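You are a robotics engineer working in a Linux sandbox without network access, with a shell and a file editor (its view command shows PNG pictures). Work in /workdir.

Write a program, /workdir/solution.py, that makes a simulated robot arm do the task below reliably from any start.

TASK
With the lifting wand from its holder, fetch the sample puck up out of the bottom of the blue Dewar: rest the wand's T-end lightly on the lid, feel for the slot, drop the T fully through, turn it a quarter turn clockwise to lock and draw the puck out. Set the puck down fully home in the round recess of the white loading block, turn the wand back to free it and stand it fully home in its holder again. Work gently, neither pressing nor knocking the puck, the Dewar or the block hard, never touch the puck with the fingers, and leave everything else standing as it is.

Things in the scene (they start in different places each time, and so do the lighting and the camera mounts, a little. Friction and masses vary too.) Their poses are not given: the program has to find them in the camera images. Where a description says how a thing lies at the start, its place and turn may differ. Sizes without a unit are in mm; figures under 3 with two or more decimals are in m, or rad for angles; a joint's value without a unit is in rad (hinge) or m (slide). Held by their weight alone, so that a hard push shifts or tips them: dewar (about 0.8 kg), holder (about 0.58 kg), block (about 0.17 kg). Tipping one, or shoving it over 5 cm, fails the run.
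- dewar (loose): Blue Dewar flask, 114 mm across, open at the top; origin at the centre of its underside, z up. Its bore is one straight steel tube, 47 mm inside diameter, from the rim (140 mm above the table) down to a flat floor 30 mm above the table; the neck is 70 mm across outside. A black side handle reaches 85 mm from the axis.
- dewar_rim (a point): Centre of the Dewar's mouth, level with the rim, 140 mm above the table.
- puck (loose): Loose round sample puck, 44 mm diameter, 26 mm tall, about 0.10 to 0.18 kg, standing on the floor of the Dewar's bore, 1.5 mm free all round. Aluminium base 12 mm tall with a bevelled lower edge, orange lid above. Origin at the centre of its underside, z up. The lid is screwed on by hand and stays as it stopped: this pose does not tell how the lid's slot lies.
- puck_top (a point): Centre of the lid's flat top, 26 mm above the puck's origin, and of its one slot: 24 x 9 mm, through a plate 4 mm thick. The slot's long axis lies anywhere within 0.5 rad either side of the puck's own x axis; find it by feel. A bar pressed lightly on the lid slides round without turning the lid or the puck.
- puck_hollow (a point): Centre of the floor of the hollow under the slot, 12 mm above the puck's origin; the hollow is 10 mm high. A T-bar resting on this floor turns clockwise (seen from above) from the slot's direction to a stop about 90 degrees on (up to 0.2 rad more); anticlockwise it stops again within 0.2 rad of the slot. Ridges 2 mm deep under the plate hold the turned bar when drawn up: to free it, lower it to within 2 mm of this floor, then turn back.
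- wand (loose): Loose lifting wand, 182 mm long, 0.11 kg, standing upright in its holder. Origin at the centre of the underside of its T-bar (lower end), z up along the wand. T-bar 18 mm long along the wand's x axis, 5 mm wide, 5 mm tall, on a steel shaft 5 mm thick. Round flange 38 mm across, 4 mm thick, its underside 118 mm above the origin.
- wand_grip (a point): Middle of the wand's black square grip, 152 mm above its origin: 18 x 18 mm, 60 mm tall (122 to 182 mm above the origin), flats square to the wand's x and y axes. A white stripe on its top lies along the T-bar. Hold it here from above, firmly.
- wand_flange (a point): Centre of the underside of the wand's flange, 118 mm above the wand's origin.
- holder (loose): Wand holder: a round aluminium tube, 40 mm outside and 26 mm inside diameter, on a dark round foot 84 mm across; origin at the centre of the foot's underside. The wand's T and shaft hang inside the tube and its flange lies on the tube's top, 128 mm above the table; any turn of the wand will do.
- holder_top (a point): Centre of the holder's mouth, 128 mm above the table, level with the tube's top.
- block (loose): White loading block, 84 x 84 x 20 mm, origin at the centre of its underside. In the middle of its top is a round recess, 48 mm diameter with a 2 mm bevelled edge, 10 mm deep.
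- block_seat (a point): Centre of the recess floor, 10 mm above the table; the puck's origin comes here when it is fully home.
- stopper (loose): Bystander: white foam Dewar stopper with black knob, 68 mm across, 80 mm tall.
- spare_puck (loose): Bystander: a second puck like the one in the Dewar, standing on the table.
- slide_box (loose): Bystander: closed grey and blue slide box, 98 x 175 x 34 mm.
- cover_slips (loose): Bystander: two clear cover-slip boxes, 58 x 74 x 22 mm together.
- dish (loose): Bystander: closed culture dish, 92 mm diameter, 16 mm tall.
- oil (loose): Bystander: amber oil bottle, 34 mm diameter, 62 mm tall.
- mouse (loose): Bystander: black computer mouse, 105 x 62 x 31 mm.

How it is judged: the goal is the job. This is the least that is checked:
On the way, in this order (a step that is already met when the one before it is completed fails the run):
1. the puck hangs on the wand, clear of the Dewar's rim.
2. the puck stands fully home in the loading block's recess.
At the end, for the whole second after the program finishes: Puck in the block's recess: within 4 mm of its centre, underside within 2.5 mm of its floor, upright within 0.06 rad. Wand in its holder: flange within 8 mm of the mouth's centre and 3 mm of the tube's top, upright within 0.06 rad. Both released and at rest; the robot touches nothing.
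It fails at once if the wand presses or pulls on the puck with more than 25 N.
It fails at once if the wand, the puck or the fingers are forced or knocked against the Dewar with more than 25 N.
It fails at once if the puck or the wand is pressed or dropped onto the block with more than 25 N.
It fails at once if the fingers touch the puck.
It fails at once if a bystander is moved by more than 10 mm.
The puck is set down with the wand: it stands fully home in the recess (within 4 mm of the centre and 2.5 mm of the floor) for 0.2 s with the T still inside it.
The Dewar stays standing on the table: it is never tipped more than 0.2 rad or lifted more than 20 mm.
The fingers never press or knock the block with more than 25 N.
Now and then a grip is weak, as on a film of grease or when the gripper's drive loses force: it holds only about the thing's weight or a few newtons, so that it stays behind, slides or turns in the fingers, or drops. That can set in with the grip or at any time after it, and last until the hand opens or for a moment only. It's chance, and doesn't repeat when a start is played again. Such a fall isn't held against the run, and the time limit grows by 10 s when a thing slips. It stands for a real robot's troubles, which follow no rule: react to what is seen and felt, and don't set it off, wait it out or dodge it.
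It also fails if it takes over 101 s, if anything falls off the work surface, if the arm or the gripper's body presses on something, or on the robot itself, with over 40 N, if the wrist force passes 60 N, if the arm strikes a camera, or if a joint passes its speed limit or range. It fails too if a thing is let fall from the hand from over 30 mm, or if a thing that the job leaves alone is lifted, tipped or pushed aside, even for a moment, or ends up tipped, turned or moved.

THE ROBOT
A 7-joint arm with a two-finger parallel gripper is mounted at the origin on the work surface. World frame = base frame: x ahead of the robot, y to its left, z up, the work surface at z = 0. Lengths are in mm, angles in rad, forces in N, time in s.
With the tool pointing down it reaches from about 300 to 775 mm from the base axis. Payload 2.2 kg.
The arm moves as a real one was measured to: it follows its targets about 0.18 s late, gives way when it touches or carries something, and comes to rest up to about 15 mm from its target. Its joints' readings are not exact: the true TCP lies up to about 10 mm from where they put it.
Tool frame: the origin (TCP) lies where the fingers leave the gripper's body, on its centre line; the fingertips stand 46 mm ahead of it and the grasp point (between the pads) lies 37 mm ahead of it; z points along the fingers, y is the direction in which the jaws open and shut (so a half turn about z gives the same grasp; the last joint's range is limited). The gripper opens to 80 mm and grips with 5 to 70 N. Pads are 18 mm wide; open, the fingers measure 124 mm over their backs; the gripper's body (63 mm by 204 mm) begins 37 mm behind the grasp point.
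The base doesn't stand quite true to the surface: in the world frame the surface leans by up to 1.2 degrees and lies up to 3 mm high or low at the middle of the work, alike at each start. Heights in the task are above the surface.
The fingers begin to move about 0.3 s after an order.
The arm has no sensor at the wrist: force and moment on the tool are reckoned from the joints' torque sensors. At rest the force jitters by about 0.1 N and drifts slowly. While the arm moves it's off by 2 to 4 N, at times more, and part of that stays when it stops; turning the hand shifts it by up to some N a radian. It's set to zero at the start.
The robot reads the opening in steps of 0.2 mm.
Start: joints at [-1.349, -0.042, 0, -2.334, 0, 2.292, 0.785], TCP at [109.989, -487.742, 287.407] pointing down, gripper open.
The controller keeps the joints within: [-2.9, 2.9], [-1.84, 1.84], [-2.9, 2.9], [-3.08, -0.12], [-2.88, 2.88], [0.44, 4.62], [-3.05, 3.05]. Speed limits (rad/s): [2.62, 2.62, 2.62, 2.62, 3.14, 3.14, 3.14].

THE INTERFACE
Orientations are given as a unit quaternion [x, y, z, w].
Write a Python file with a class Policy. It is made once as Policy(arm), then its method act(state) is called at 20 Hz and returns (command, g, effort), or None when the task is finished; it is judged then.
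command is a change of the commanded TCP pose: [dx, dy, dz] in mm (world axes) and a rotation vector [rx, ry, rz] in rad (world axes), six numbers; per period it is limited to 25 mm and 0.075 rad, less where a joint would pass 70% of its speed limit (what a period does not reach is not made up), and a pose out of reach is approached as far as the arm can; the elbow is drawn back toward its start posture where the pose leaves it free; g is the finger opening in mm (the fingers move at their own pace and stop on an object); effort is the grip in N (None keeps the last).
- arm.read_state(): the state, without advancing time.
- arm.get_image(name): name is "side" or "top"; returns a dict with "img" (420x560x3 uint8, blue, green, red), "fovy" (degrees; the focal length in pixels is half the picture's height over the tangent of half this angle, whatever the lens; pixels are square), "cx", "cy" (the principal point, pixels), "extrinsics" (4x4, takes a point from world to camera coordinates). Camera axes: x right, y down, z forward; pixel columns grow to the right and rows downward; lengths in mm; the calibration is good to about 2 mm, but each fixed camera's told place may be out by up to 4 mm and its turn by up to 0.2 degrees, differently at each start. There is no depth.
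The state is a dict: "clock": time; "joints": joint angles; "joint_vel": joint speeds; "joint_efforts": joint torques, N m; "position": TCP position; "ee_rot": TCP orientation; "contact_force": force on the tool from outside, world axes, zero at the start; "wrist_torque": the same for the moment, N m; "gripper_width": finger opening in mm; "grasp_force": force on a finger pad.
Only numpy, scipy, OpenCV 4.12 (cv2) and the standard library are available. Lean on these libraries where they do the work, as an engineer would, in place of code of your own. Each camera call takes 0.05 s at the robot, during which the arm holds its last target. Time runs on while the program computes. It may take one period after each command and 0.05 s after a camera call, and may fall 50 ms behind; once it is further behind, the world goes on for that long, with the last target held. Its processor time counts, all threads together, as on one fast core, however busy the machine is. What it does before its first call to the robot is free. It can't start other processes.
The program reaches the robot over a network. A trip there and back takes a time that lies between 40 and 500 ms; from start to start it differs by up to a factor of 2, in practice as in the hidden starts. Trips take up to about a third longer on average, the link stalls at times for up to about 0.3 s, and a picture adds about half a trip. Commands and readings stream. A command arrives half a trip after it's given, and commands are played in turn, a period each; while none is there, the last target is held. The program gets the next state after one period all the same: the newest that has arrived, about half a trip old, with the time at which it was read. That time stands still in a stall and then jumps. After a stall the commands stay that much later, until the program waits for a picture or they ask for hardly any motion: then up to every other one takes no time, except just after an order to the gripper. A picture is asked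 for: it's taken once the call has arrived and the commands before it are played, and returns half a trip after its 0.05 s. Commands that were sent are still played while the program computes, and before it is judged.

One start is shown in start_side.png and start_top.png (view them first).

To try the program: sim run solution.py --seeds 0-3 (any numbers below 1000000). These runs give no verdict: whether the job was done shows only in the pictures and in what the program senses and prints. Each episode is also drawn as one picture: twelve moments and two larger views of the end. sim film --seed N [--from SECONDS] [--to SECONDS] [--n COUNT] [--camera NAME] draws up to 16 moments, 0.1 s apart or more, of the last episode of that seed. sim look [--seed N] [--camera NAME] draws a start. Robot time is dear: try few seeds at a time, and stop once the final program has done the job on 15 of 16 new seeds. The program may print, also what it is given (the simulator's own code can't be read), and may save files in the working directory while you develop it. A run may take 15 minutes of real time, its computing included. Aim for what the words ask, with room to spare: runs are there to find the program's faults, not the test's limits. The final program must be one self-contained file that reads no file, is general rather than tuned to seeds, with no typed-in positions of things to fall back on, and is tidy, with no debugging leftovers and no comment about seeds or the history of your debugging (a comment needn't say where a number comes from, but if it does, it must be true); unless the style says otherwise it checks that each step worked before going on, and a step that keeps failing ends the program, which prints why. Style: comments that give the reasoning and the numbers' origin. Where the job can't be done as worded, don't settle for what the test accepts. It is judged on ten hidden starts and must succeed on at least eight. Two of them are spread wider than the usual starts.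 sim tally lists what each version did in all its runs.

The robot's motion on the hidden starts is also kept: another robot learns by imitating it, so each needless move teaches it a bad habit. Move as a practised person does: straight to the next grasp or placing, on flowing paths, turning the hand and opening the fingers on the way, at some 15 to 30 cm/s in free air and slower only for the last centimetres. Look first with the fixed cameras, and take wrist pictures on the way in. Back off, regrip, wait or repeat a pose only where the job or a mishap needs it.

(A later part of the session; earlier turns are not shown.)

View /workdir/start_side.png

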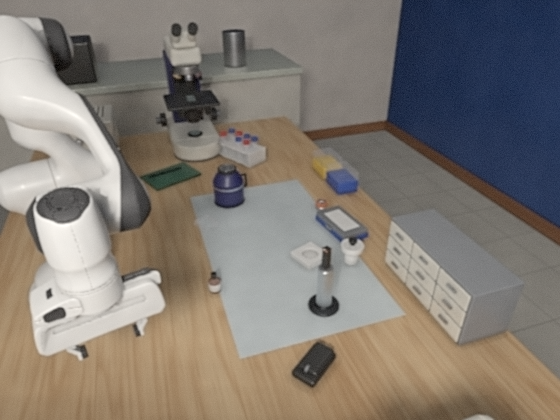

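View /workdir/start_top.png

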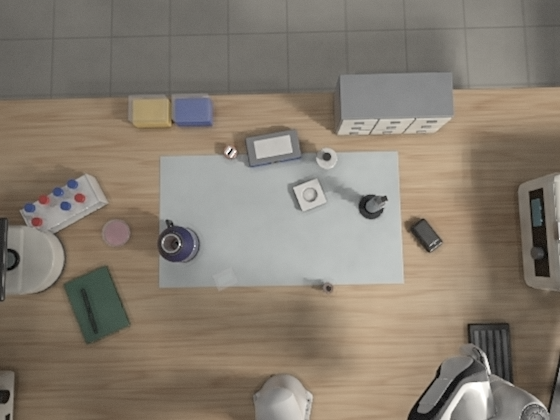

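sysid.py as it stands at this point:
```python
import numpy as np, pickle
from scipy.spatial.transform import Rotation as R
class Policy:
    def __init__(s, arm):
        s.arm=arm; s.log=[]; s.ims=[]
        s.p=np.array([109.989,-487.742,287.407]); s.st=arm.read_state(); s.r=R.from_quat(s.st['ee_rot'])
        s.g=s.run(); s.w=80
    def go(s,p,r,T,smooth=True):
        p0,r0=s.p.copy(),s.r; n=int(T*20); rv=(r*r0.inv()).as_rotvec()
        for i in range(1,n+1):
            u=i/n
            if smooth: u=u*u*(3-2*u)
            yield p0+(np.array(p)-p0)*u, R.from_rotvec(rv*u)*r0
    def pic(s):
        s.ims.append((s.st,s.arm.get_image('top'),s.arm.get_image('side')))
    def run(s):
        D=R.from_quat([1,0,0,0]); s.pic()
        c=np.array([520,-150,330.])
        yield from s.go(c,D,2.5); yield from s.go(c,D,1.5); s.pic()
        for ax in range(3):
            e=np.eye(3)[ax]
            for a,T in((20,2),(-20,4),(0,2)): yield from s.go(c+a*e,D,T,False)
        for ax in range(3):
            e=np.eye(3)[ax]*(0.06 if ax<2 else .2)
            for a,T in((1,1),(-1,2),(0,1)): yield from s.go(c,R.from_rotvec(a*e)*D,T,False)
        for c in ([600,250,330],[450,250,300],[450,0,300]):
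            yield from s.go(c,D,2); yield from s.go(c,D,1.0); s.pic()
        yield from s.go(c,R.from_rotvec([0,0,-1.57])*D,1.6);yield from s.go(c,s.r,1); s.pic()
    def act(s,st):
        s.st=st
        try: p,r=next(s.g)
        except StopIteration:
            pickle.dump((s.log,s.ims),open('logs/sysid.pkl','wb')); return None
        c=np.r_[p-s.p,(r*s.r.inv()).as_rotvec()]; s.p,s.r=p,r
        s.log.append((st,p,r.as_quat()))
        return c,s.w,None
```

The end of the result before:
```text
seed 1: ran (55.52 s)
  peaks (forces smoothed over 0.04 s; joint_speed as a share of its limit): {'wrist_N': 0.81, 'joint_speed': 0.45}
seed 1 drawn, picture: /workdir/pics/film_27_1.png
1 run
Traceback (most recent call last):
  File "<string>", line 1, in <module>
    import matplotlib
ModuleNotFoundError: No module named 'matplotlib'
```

```bash
cd /workdir; cat > plot.py <<'E'
import numpy as np,cv2
COL=[(0,0,220),(0,150,0),(220,0,0),(0,150,200),(180,0,180),(150,150,0),(0,0,0)]
def plot(t,panels,fn='p.png',W=1900,H=230,marks=()):
    out=[]
    for name,Y in panels:
        Y=np.asarray(Y,float).reshape(len(t),-1); im=np.full((H,W,3),255,np.uint8)
        lo,hi=np.nanmin(Y),np.nanmax(Y); d=max(hi-lo,1e-6); lo-=.05*d; hi+=.05*d
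        X=lambda v:60+(v-t[0])/(t[-1]-t[0])*(W-70); Yp=lambda v:H-1-(v-lo)/(hi-lo)*(H-1)
        st=10**np.floor(np.log10(d/2)); st*= 5 if d/st>15 else 2 if d/st>8 else 1
        for v in np.arange(np.ceil(lo/st)*st,hi,st):
            cv2.line(im,(60,int(Yp(v))),(W,int(Yp(v))),(225,)*3); cv2.putText(im,'%g'%round(v,5),(0,int(Yp(v))+4),0,.4,(0,0,0))
        ts=1 if t[-1]-t[0]<45 else 2
        for v in np.arange(np.ceil(t[0]),t[-1],ts):
            cv2.line(im,(int(X(v)),0),(int(X(v)),H),(225,)*3); cv2.putText(im,'%d'%v,(int(X(v)),H-3),0,.35,(0,0,0))
        for i,(v,l) in enumerate(marks):
            if t[0]<=v<=t[-1]:
                cv2.line(im,(int(X(v)),0),(int(X(v)),H),(120,)*3)
                if not out: cv2.putText(im,l,(int(X(v))+2,28+12*(i%4)),0,.4,(0,0,0))
        for k in range(Y.shape[1]):
            ok=np.isfinite(Y[:,k])
            cv2.polylines(im,[np.int32(np.c_[X(t),Yp(Y[:,k])][ok]*16)],False,COL[k%7],1,cv2.LINE_AA,4)
        cv2.putText(im,name,(70,14),0,.5,(0,0,0)); im[-1]=0; out.append(im)
    cv2.imwrite(fn,np.vstack(out))
E
cat > a1.py <<'E'
import pickle,numpy as np
from plot import *
from scipy.spatial.transform import Rotation as R
log,ims=pickle.load(open('logs/sysid.pkl','rb'))
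G=lambda k:np.array([l[0][k] for l in log])
t=G('clock');P=G('position');C=np.array([l[1] for l in log]);Q=R.from_quat(G('ee_rot'));QC=R.from_quat([l[2] for l in log])
D=R.from_quat([1,0,0,0]); c=np.array([520,-150,330.])
plot(t,[('pos',np.clip(np.c_[P-c,C-c],-30,30)),('err',np.clip(P-C,-25,25)),('rot',np.clip(np.c_[(Q*D.inv()).as_rotvec(),(QC*D.inv()).as_rotvec()],-.1,.1)),('F',G('contact_force')),('M',G('wrist_torque')),('dt',np.r_[0,np.diff(t)])])
E
python3 a1.py
```

View /workdir/p.png

View /workdir/pics/film_27_1.png

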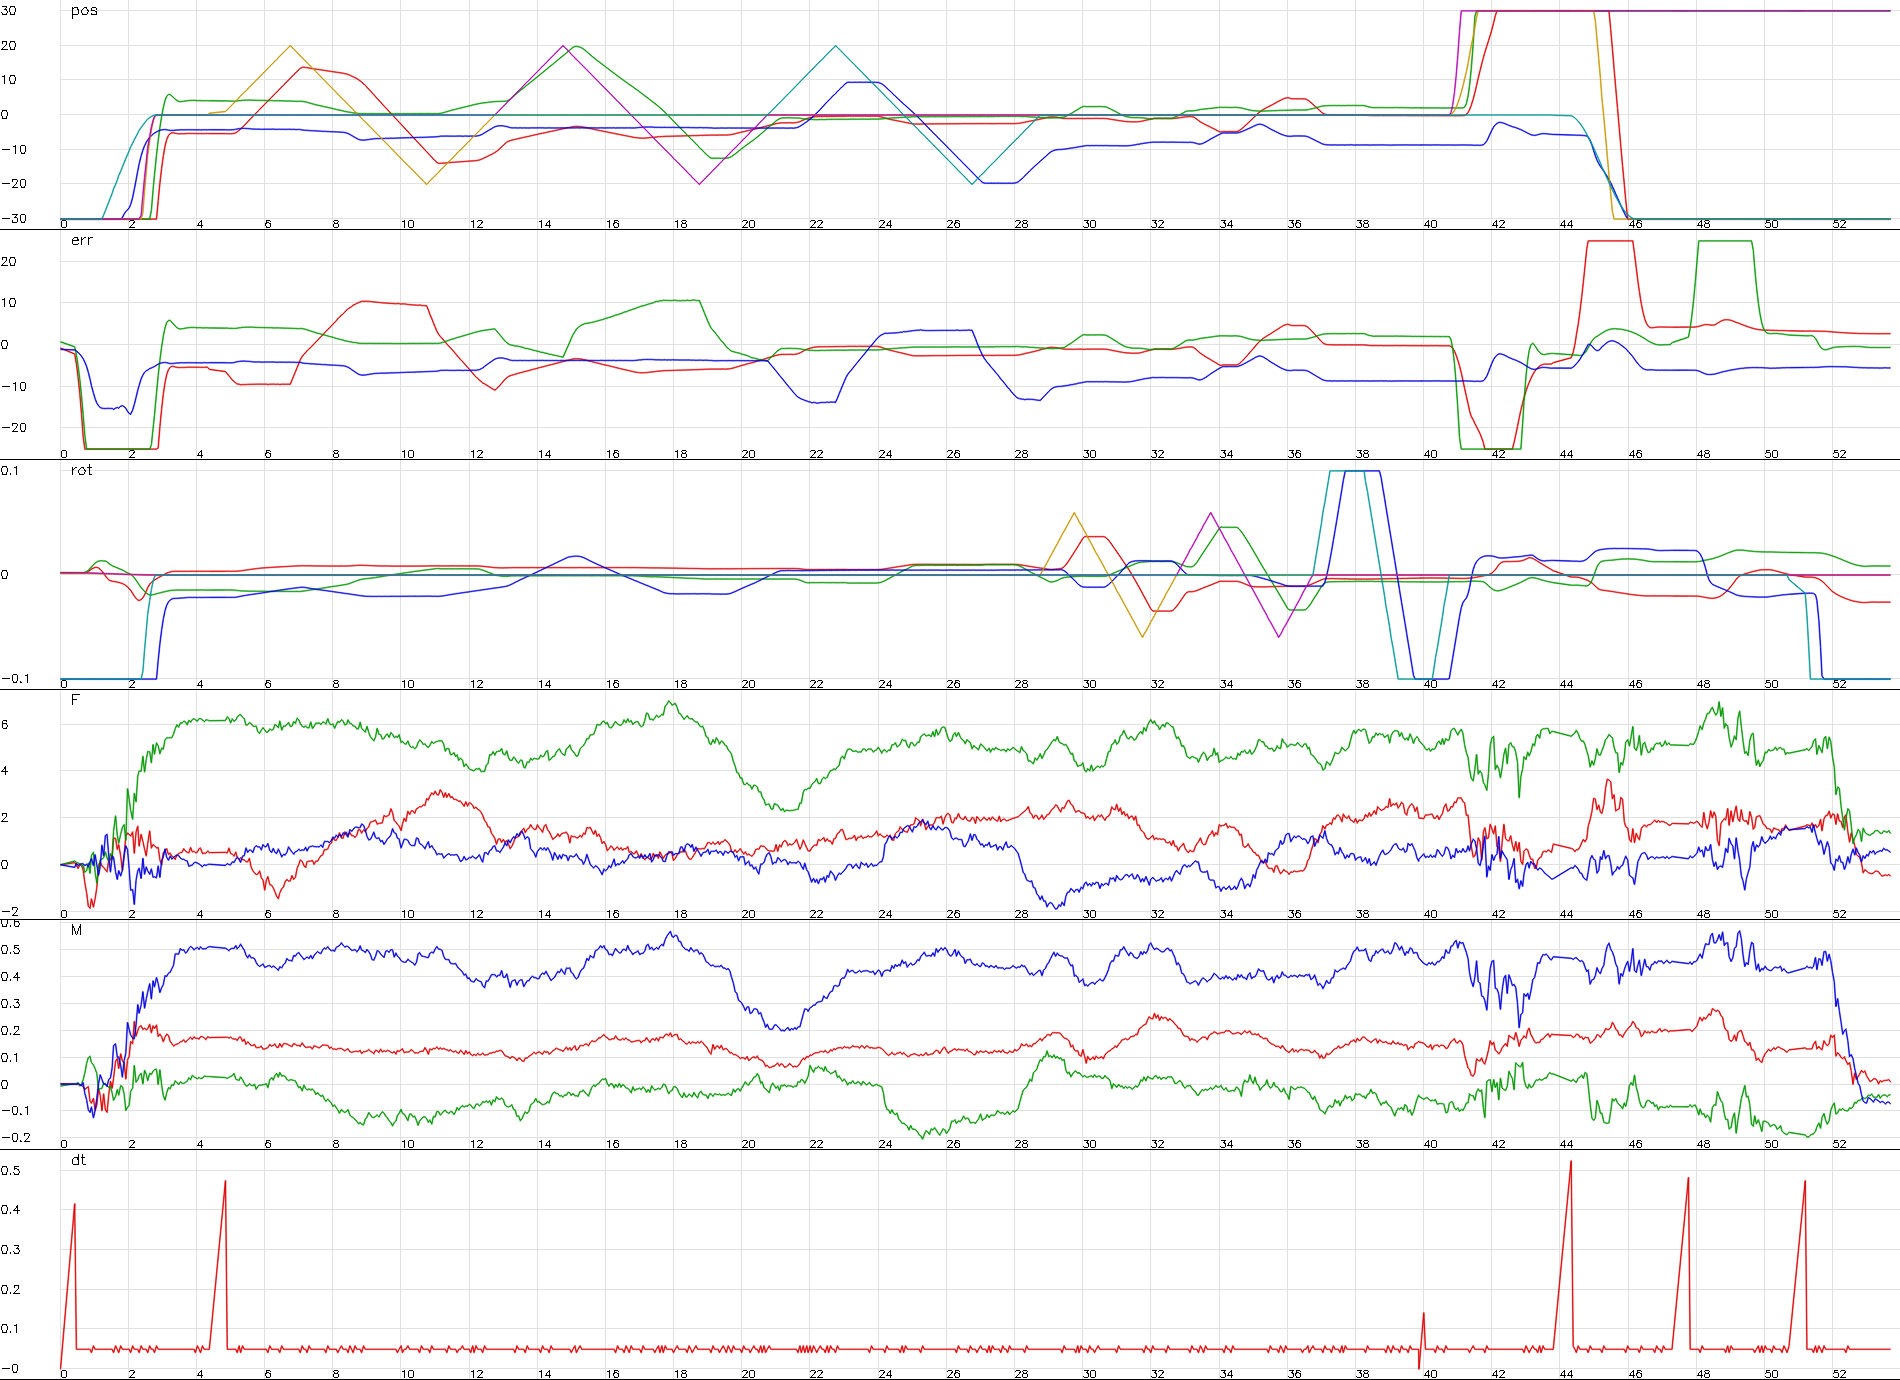

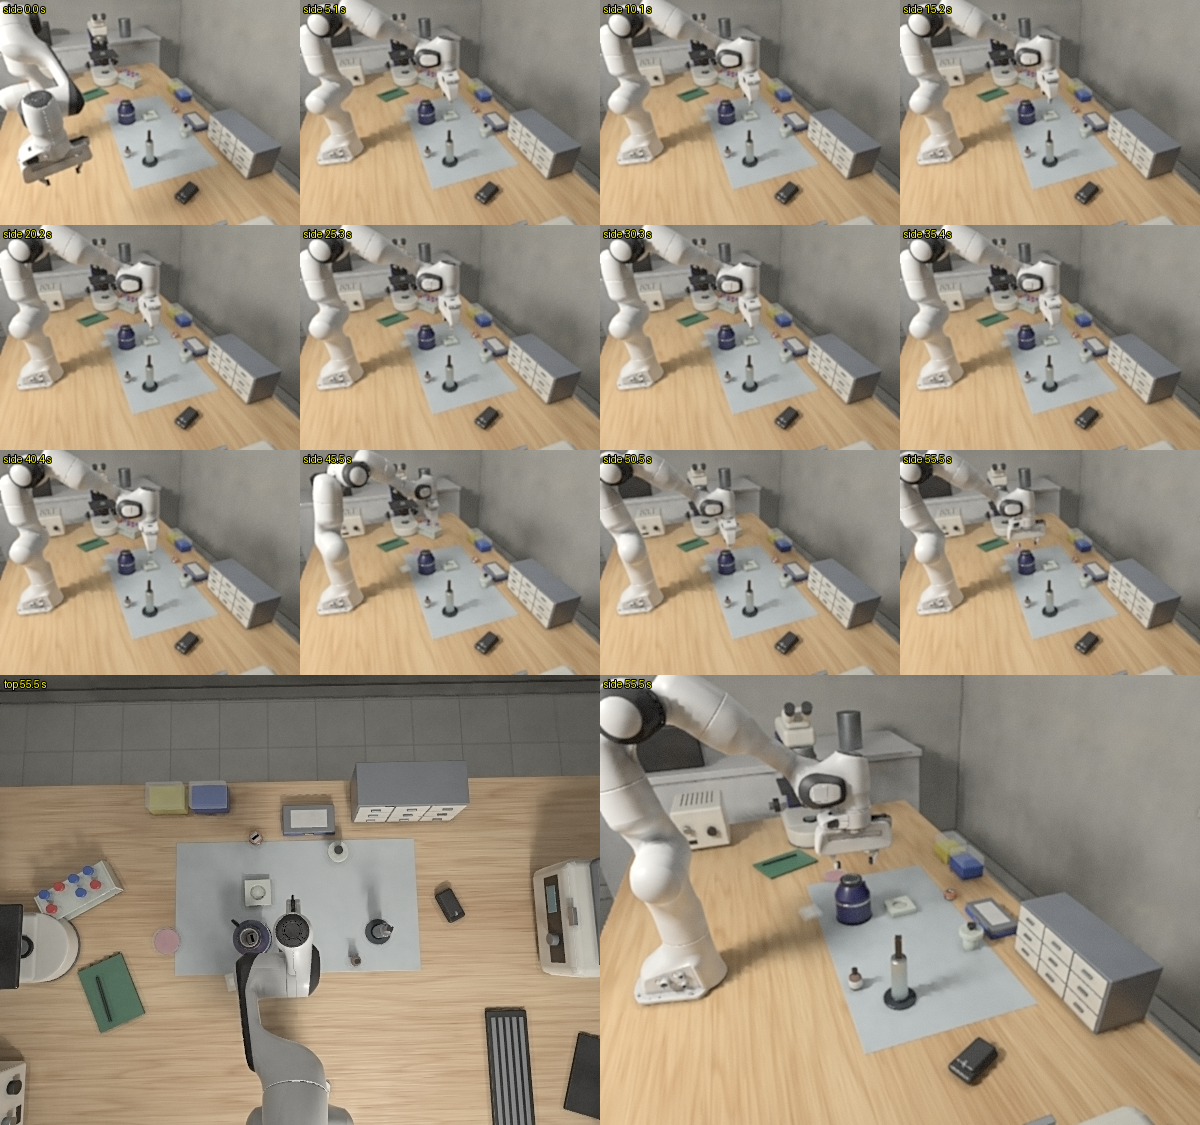

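```bash
cd /workdir; cat > kin.py <<'E'
import numpy as np
from scipy.spatial.transform import Rotation as R
DH=[(0,333,0),(0,0,-np.pi/2),(0,316,np.pi/2),(82.5,0,np.pi/2),(-82.5,384,-np.pi/2),(0,0,np.pi/2),(88,0,np.pi/2)]
Q0=np.array([-1.349,-0.042,0,-2.334,0,2.292,0.785])
TOOL=107+66.4
def fk(q):
    T=np.eye(4);Z=[];O=[]
    for (a,d,al),th in zip(DH,q):
        c,s,ca,sa=np.cos(th),np.sin(th),np.cos(al),np.sin(al)
        T=T@np.array([[c,-s,0,a],[s*ca,c*ca,-sa,-sa*d],[s*sa,c*sa,ca,ca*d],[0,0,0,1]])
        Z.append(T[:3,2]);O.append(T[:3,3])
    p=T[:3,3]+TOOL*T[:3,2]; Rm=T[:3,:3]@R.from_rotvec([0,0,-np.pi/4]).as_matrix()
    Z=np.array(Z);J=np.vstack([np.cross(Z,p-np.array(O)).T,Z.T])
    return p,Rm,J
def ik(q,p,Rm,ns=0.1,it=4):
    q=q.copy()
    for i in range(it):
        pp,RR,J=fk(q); e=np.r_[p-pp,R.from_matrix(Rm@RR.T).as_rotvec()]
        Ji=np.linalg.pinv(J); q+=Ji@e
        if i<it-2: q+=ns*(np.eye(7)-Ji@J)@(Q0-q)
    return q
E
cat > a2.py <<'E'
import pickle,numpy as np
from plot import *
from kin import *
np.set_printoptions(precision=4,suppress=True,linewidth=150)
log,ims=pickle.load(open('logs/sysid.pkl','rb'))
G=lambda k:np.array([l[0][k] for l in log])
t=G('clock');P=G('position');q=G('joints')
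for i in (0,100,500,900,1000):
    p,Rm,J=fk(q[i]); print(Rm.T@(P[i]-p),R.from_matrix(Rm.T@R.from_quat(log[i][0]['ee_rot']).as_matrix()).as_rotvec())
qc=[];x=Q0
for l in log:
    x=ik(x,l[1],R.from_quat(l[2]).as_matrix(),.3);qc.append(x)
qc=np.array(qc)
k=(t>3)&(t<41)
plot(t[k],[('q%d'%(j+1),np.c_[q[k,j]-q[k,j][0],qc[k,j]-q[k,j][0],qc[k,j]-q[k,j]].clip(-.08,.08)) for j in range(7)],H=200)
plot(t,[('q%d'%(j+1),np.c_[qc[:,j]-q[:,j]].clip(-.06,.06)) for j in range(7)],'p2.png',H=200)
E
python3 a2.py
```

View /workdir/p.png

View /workdir/p2.png

```text
[-0.  -0.  -0.4] [0. 0. 0.]
[ 0.  -0.  -0.4] [0. 0. 0.]
[-0.  -0.  -0.4] [0. 0. 0.]
[-0.  -0.  -0.4] [ 0. -0.  0.]
[-0.  -0.  -0.4] [ 0. -0.  0.]
```

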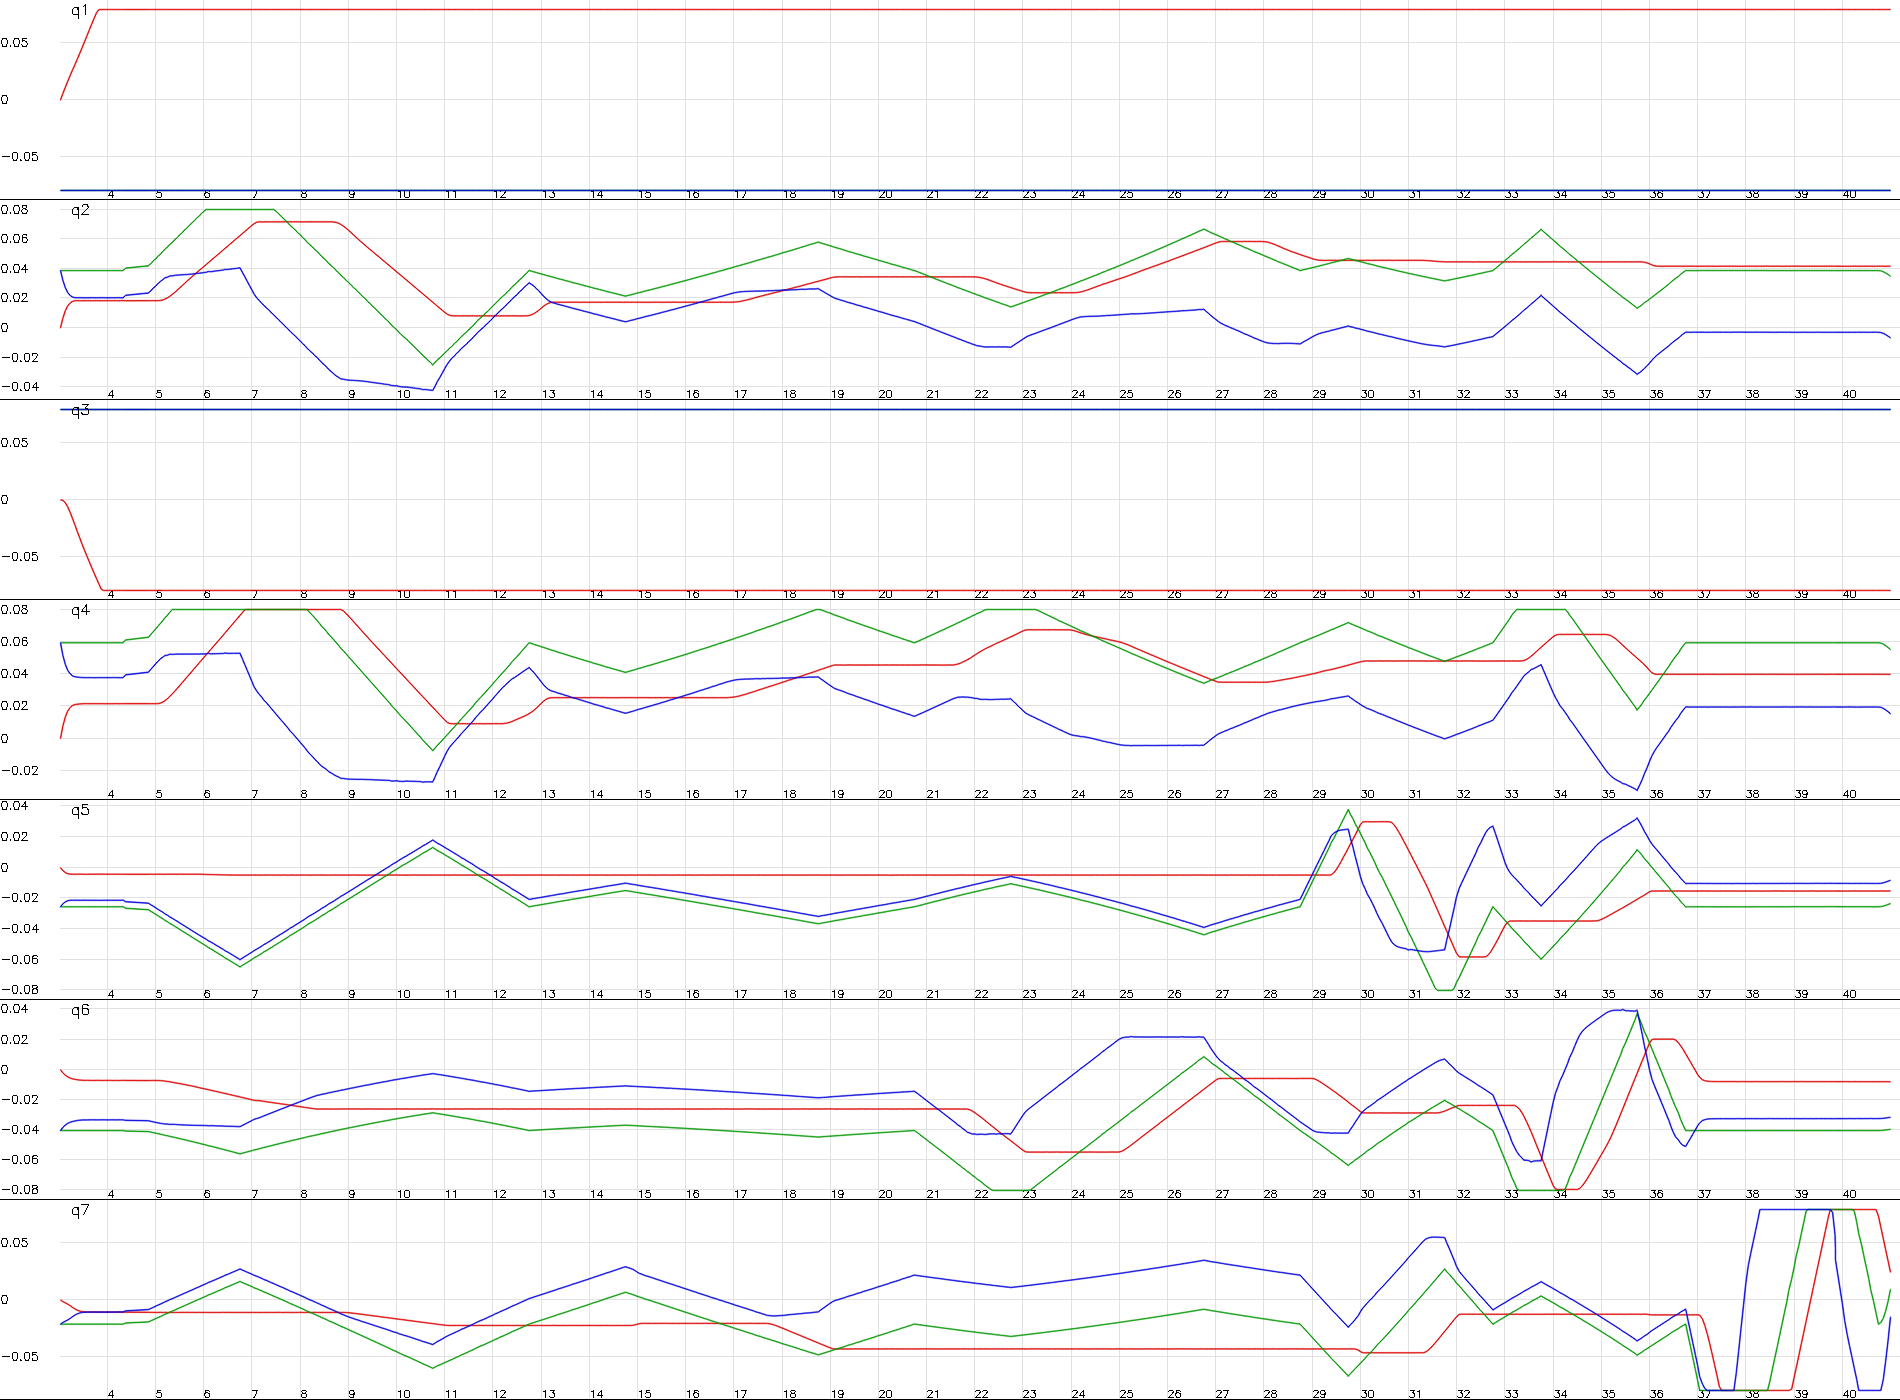

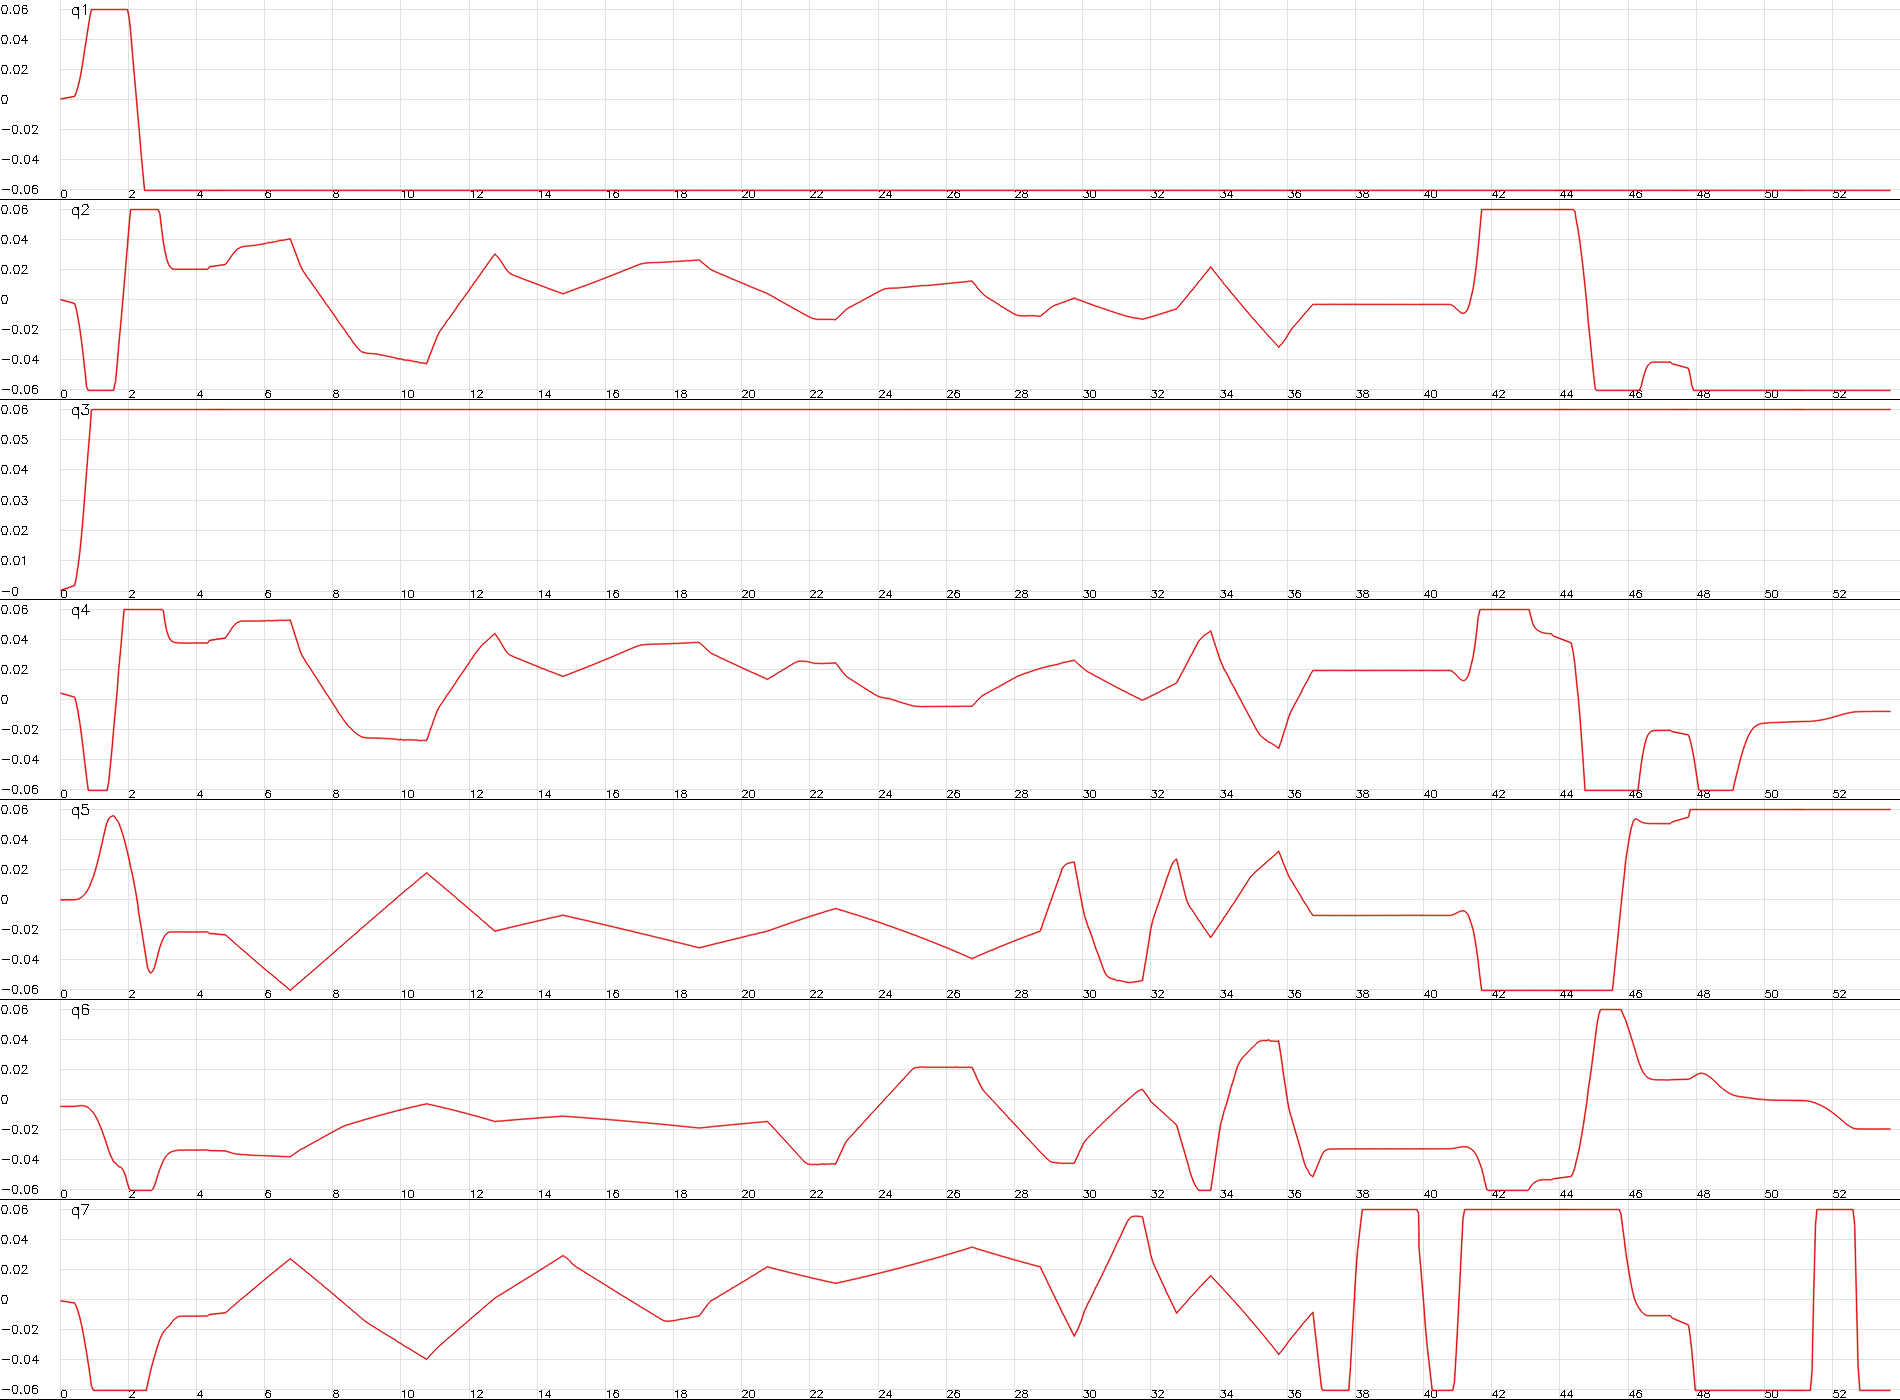

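```bash
cd /workdir; sed -i 's/TOOL=107+66.4/TOOL=173./' kin.py; cat > a2.py <<'E'
import pickle,numpy as np
from plot import *
from kin import *
np.set_printoptions(precision=4,suppress=True,linewidth=150)
log,ims=pickle.load(open('logs/sysid.pkl','rb'))
G=lambda k:np.array([l[0][k] for l in log])
t=G('clock');P=G('position');q=G('joints');te=G('joint_efforts')
nv=[];ng=[]
for x,v in zip(q,np.gradient(q,axis=0)):
    J=fk(x)[2];n=np.linalg.svd(J)[2][-1];n*=np.sign(n[0]);nv.append(n@v*20);ng.append(n@(Q0-x))
print(q[::40])
plot(t,[('q1 q3 q5',q[:,[0,2,4]]),('null vel',nv),('null grad',ng),('eff',(te-te[100])[:,:4].clip(-4,4)),('eff',(te-te[100])[:,4:])])
E
python3 a2.py
```

View /workdir/p.png

```text
[[-1.3491 -0.0426  0.0001 -2.3376  0.      2.2924  0.7854]
 [-0.8093 -0.1865  0.3114 -2.4046  0.0492  2.2454  0.5998]
 [-0.5034 -0.0007  0.2256 -2.179   0.0091  2.1914  0.5239]
 [-0.3872  0.0447  0.1175 -2.1226  0.0086  2.1801  0.5237]
 [-0.3372  0.0516  0.0606 -2.1191  0.0086  2.1725  0.5237]
 [-0.3197 -0.0031  0.0323 -2.1828  0.0085  2.1725  0.5135]
 [-0.3059 -0.0101  0.0251 -2.1842  0.0086  2.1724  0.5121]
 [-0.2774 -0.0016  0.0246 -2.1753  0.0085  2.1725  0.5122]
 [-0.2731 -0.0017  0.002  -2.1753  0.0086  2.1725  0.514 ]
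 [-0.2888  0.0129 -0.014  -2.1578  0.0085  2.1725  0.4958]
 [-0.2887  0.0155 -0.0012 -2.155   0.0085  2.1725  0.4914]
 [-0.2853  0.0076  0.0005 -2.1368  0.0086  2.15    0.4914]
 [-0.2852  0.012   0.0005 -2.1395  0.0086  2.1439  0.4914]
 [-0.2849  0.0358  0.0005 -2.1628  0.0085  2.1867  0.4914]
 [-0.2846  0.03    0.0005 -2.1619  0.0086  2.1927  0.4914]
 [-0.2846  0.0266  0.0001 -2.1525  0.0364  2.1698  0.488 ]
 [-0.2754  0.0256  0.0001 -2.1526 -0.0364  2.1748  0.5221]
 [-0.2754  0.0256  0.0001 -2.1361 -0.0214  2.1312  0.5221]
 [-0.2755  0.0227 -0.0003 -2.1608 -0.0018  2.2063  0.5215]
 [-0.2754  0.0226 -0.0014 -2.1608 -0.0018  2.1906  0.426 ]
 [-0.2755  0.0227 -0.0016 -2.1608 -0.0018  2.1906  0.5991]
 [ 0.1584  0.253   0.2105 -1.848  -0.0496  2.107   1.155 ]
 [ 0.3107  0.272   0.1211 -1.8418 -0.0467  2.093   1.212 ]
 [ 0.4191  0.0076  0.0866 -2.2498 -0.0158  2.2366  1.2773]
 [ 0.2085 -0.1785 -0.1672 -2.4606 -0.032   2.2619  0.8714]
 [ 0.0521 -0.1807 -0.0499 -2.465  -0.0284  2.2633  1.4212]]
```

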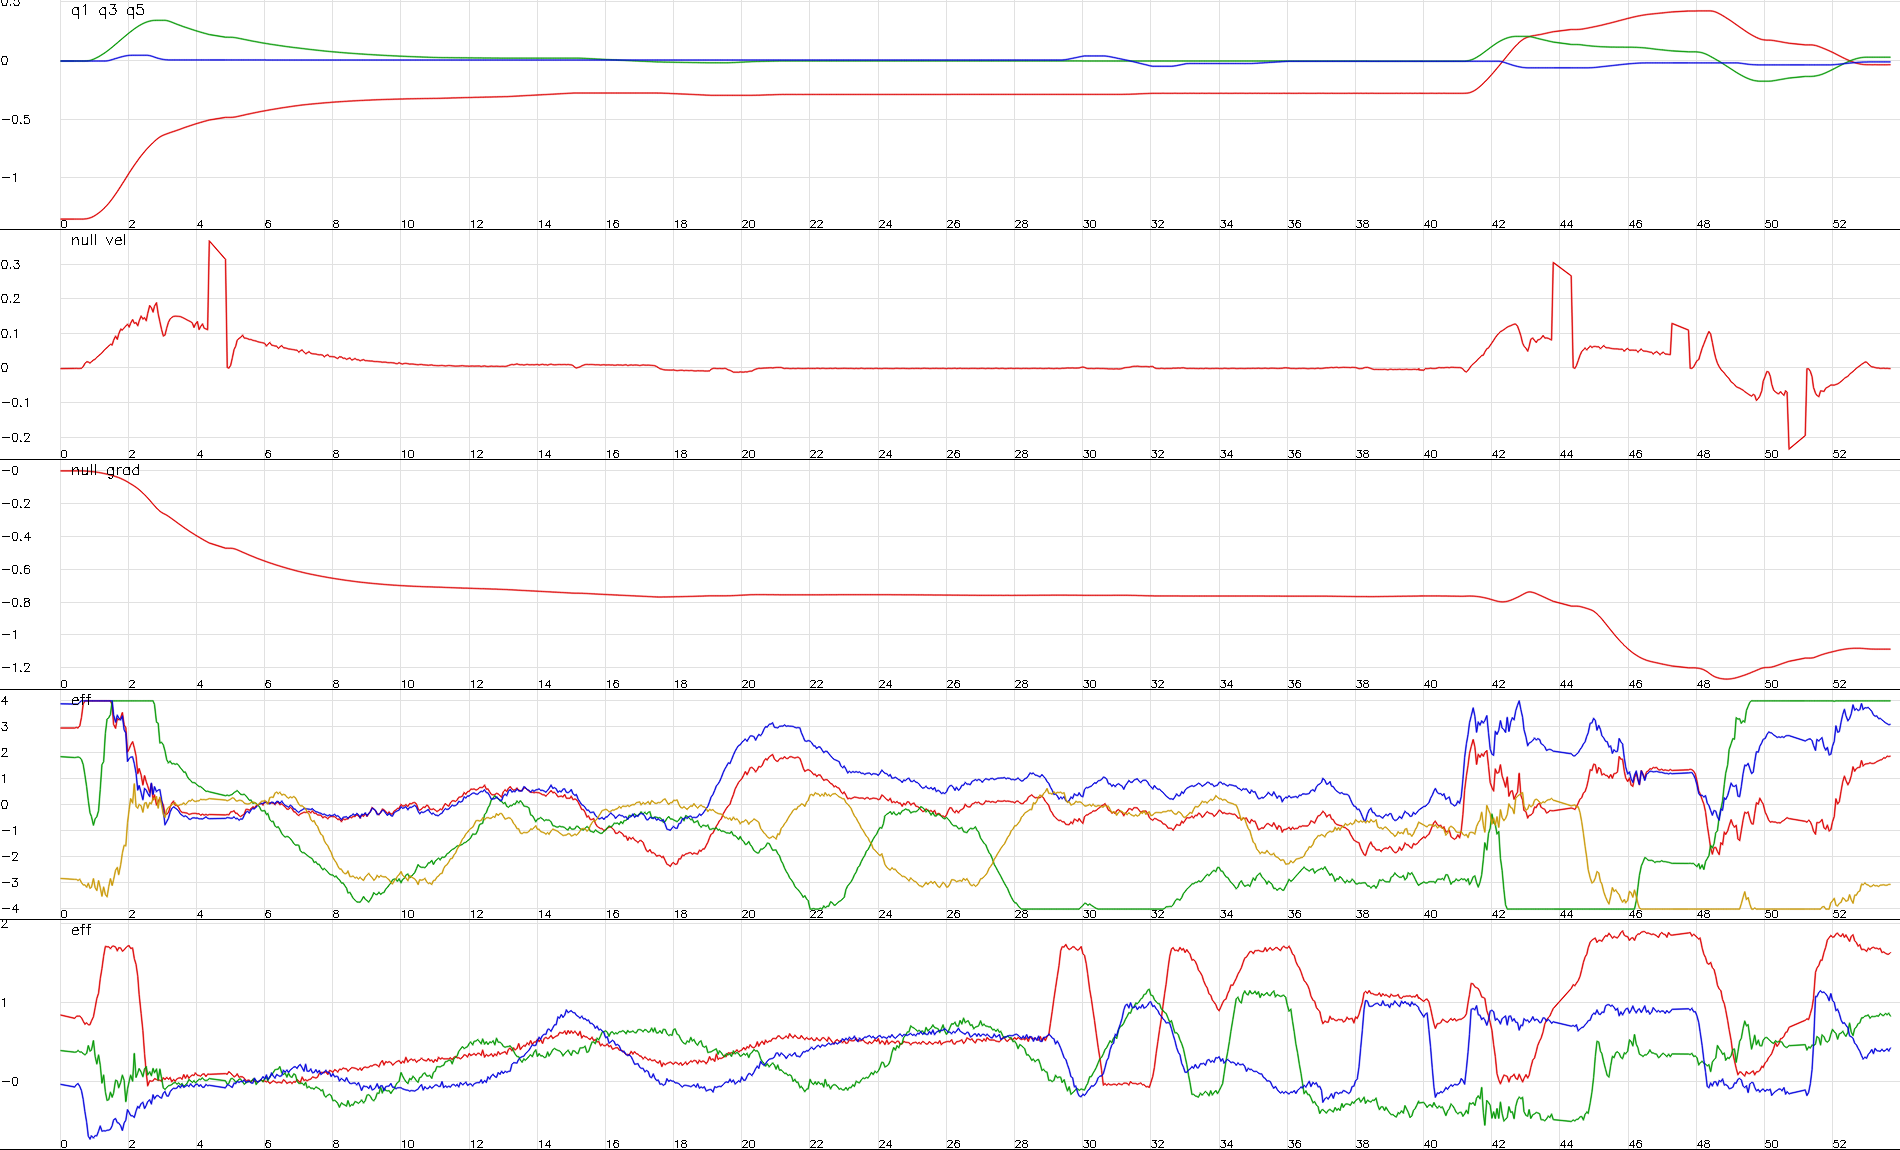

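```bash
cd /workdir; cat >> kin.py <<'E'
def frames(q):
    T=np.eye(4);out=[]
    for (a,d,al),th in zip(DH,q):
        c,s,ca,sa=np.cos(th),np.sin(th),np.cos(al),np.sin(al)
        T=T@np.array([[c,-s,0,a/1e3],[s*ca,c*ca,-sa,-sa*d/1e3],[s*sa,c*sa,ca,ca*d/1e3],[0,0,0,1]]);out.append(T)
    return out
def gravreg(q):
    F=frames(q);Y=np.zeros((7,28));g=np.array([0,0,9.81])
    for i,T in enumerate(F):
        for j in range(i+1):
            z=F[j][:3,2];zg=np.cross(g,z)
            Y[j,4*i]=zg@(T[:3,3]-F[j][:3,3]);Y[j,4*i+1:4*i+4]=zg@T[:3,:3]
    return Y
def ik2(q,p,Rm,k,W):
    q=q.copy()
    for i in range(3):
        pp,RR,J=fk(q); e=np.r_[p-pp,R.from_matrix(Rm@RR.T).as_rotvec()]
        Ji=np.linalg.pinv(J)
        if i==0: q+=k*(np.eye(7)-Ji@J)@(W*(Q0-q))
        q+=Ji@e
    return q
E
cat > a3.py <<'E'
import pickle,numpy as np
from plot import *
from kin import *
from scipy.optimize import least_squares
np.set_printoptions(precision=3,suppress=True,linewidth=150)
log,ims=pickle.load(open('logs/sysid.pkl','rb'))
G=lambda k:np.array([l[0][k] for l in log])
t=G('clock');q=G('joints');te=G('joint_efforts');w=np.c_[G('contact_force'),G('wrist_torque')];qd=G('joint_vel')
J=np.array([fk(x)[2] for x in q]);J[:,:3]/=1e3
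Yg=np.array([gravreg(x) for x in q])
Jw=np.einsum('nij,ni->nj',J,w)
N=len(t);ok=np.ones(N,bool)
for i in np.where(np.abs(np.diff(t)-.05)>.02)[0]: ok[max(i-2,0):i+8]=False
ok[:8]=False
def QC(k,W):
    qc=[];x=Q0
    for l in log: x=ik2(x,l[1],R.from_quat(l[2]).as_matrix(),k,W);qc.append(x)
    return np.array(qc)
def fit(qc,d):
    c=np.array([np.interp(np.arange(N)-d,np.arange(N),qc[:,j]) for j in range(7)]).T
    cols=[]
    for v in (c-q,-qd):
        Jv=np.einsum('nij,nj->ni',J,v)
        cols+=[J[:,i,:]*Jv[:,i:i+1] for i in range(6)]+[np.eye(7)[j]*v for j in range(7)]
    cols.append(Jw)
    A=np.concatenate([np.stack(cols,2),Yg,np.broadcast_to(np.eye(7),(N,7,7))],2)
    x=np.linalg.lstsq(A[ok].reshape(-1,A.shape[2]),te[ok].ravel(),rcond=1e-9)[0]
    r=te-A@x
    return x,r,A
for W in ([0,1,1,1,1,1,0],[0,0,1,0,0,0,0],[0,1,1,1,1,1,1]):
  for k in (.035,.04,.045):
    qc=QC(k,np.array(W))
    print(W,k,[round(fit(qc,d)[1][ok].std(),3) for d in (2,2.5,3,3.5,4,4.5)], (qc-q)[[80,200,500,860,1030],2])
E
python3 a3.py
```

```text
[0, 1, 1, 1, 1, 1, 0] 0.035 [np.float64(0.268), np.float64(0.249), np.float64(0.229), np.float64(0.21), np.float64(0.193), np.float64(0.181)] [-0.032 -0.014  0.    -0.042  0.002]
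[0, 1, 1, 1, 1, 1, 0] 0.04 [np.float64(0.27), np.float64(0.251), np.float64(0.232), np.float64(0.215), np.float64(0.199), np.float64(0.188)] [-0.057 -0.022  0.    -0.057  0.003]
[0, 1, 1, 1, 1, 1, 0] 0.045 [np.float64(0.275), np.float64(0.258), np.float64(0.239), np.float64(0.223), np.float64(0.207), np.float64(0.197)] [-0.079 -0.027  0.    -0.069  0.004]
[0, 0, 1, 0, 0, 0, 0] 0.035 [np.float64(0.274), np.float64(0.255), np.float64(0.234), np.float64(0.216), np.float64(0.198), np.float64(0.186)] [-0.028 -0.013  0.    -0.021  0.001]
[0, 0, 1, 0, 0, 0, 0] 0.04 [np.float64(0.268), np.float64(0.249), np.float64(0.229), np.float64(0.212), np.float64(0.195), np.float64(0.184)] [-0.053 -0.022  0.    -0.035  0.002]
[0, 0, 1, 0, 0, 0, 0] 0.045 [np.float64(0.274), np.float64(0.256), np.float64(0.237), np.float64(0.22), np.float64(0.204), np.float64(0.194)] [-0.075 -0.027  0.    -0.048  0.003]
[0, 1, 1, 1, 1, 1, 1] 0.035 [np.float64(0.291), np.float64(0.275), np.float64(0.258), np.float64(0.243), np.float64(0.228), np.float64(0.219)] [-0.036 -0.013  0.004 -0.082  0.137]
[0, 1, 1, 1, 1, 1, 1] 0.04 [np.float64(0.289), np.float64(0.273), np.float64(0.255), np.float64(0.24), np.float64(0.226), np.float64(0.216)] [-0.06  -0.021  0.004 -0.1    0.152]
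[0, 1, 1, 1, 1, 1, 1] 0.045 [np.float64(0.289), np.float64(0.273), np.float64(0.255), np.float64(0.24), np.float64(0.226), np.float64(0.216)] [-0.082 -0.026  0.004 -0.115  0.165]
```

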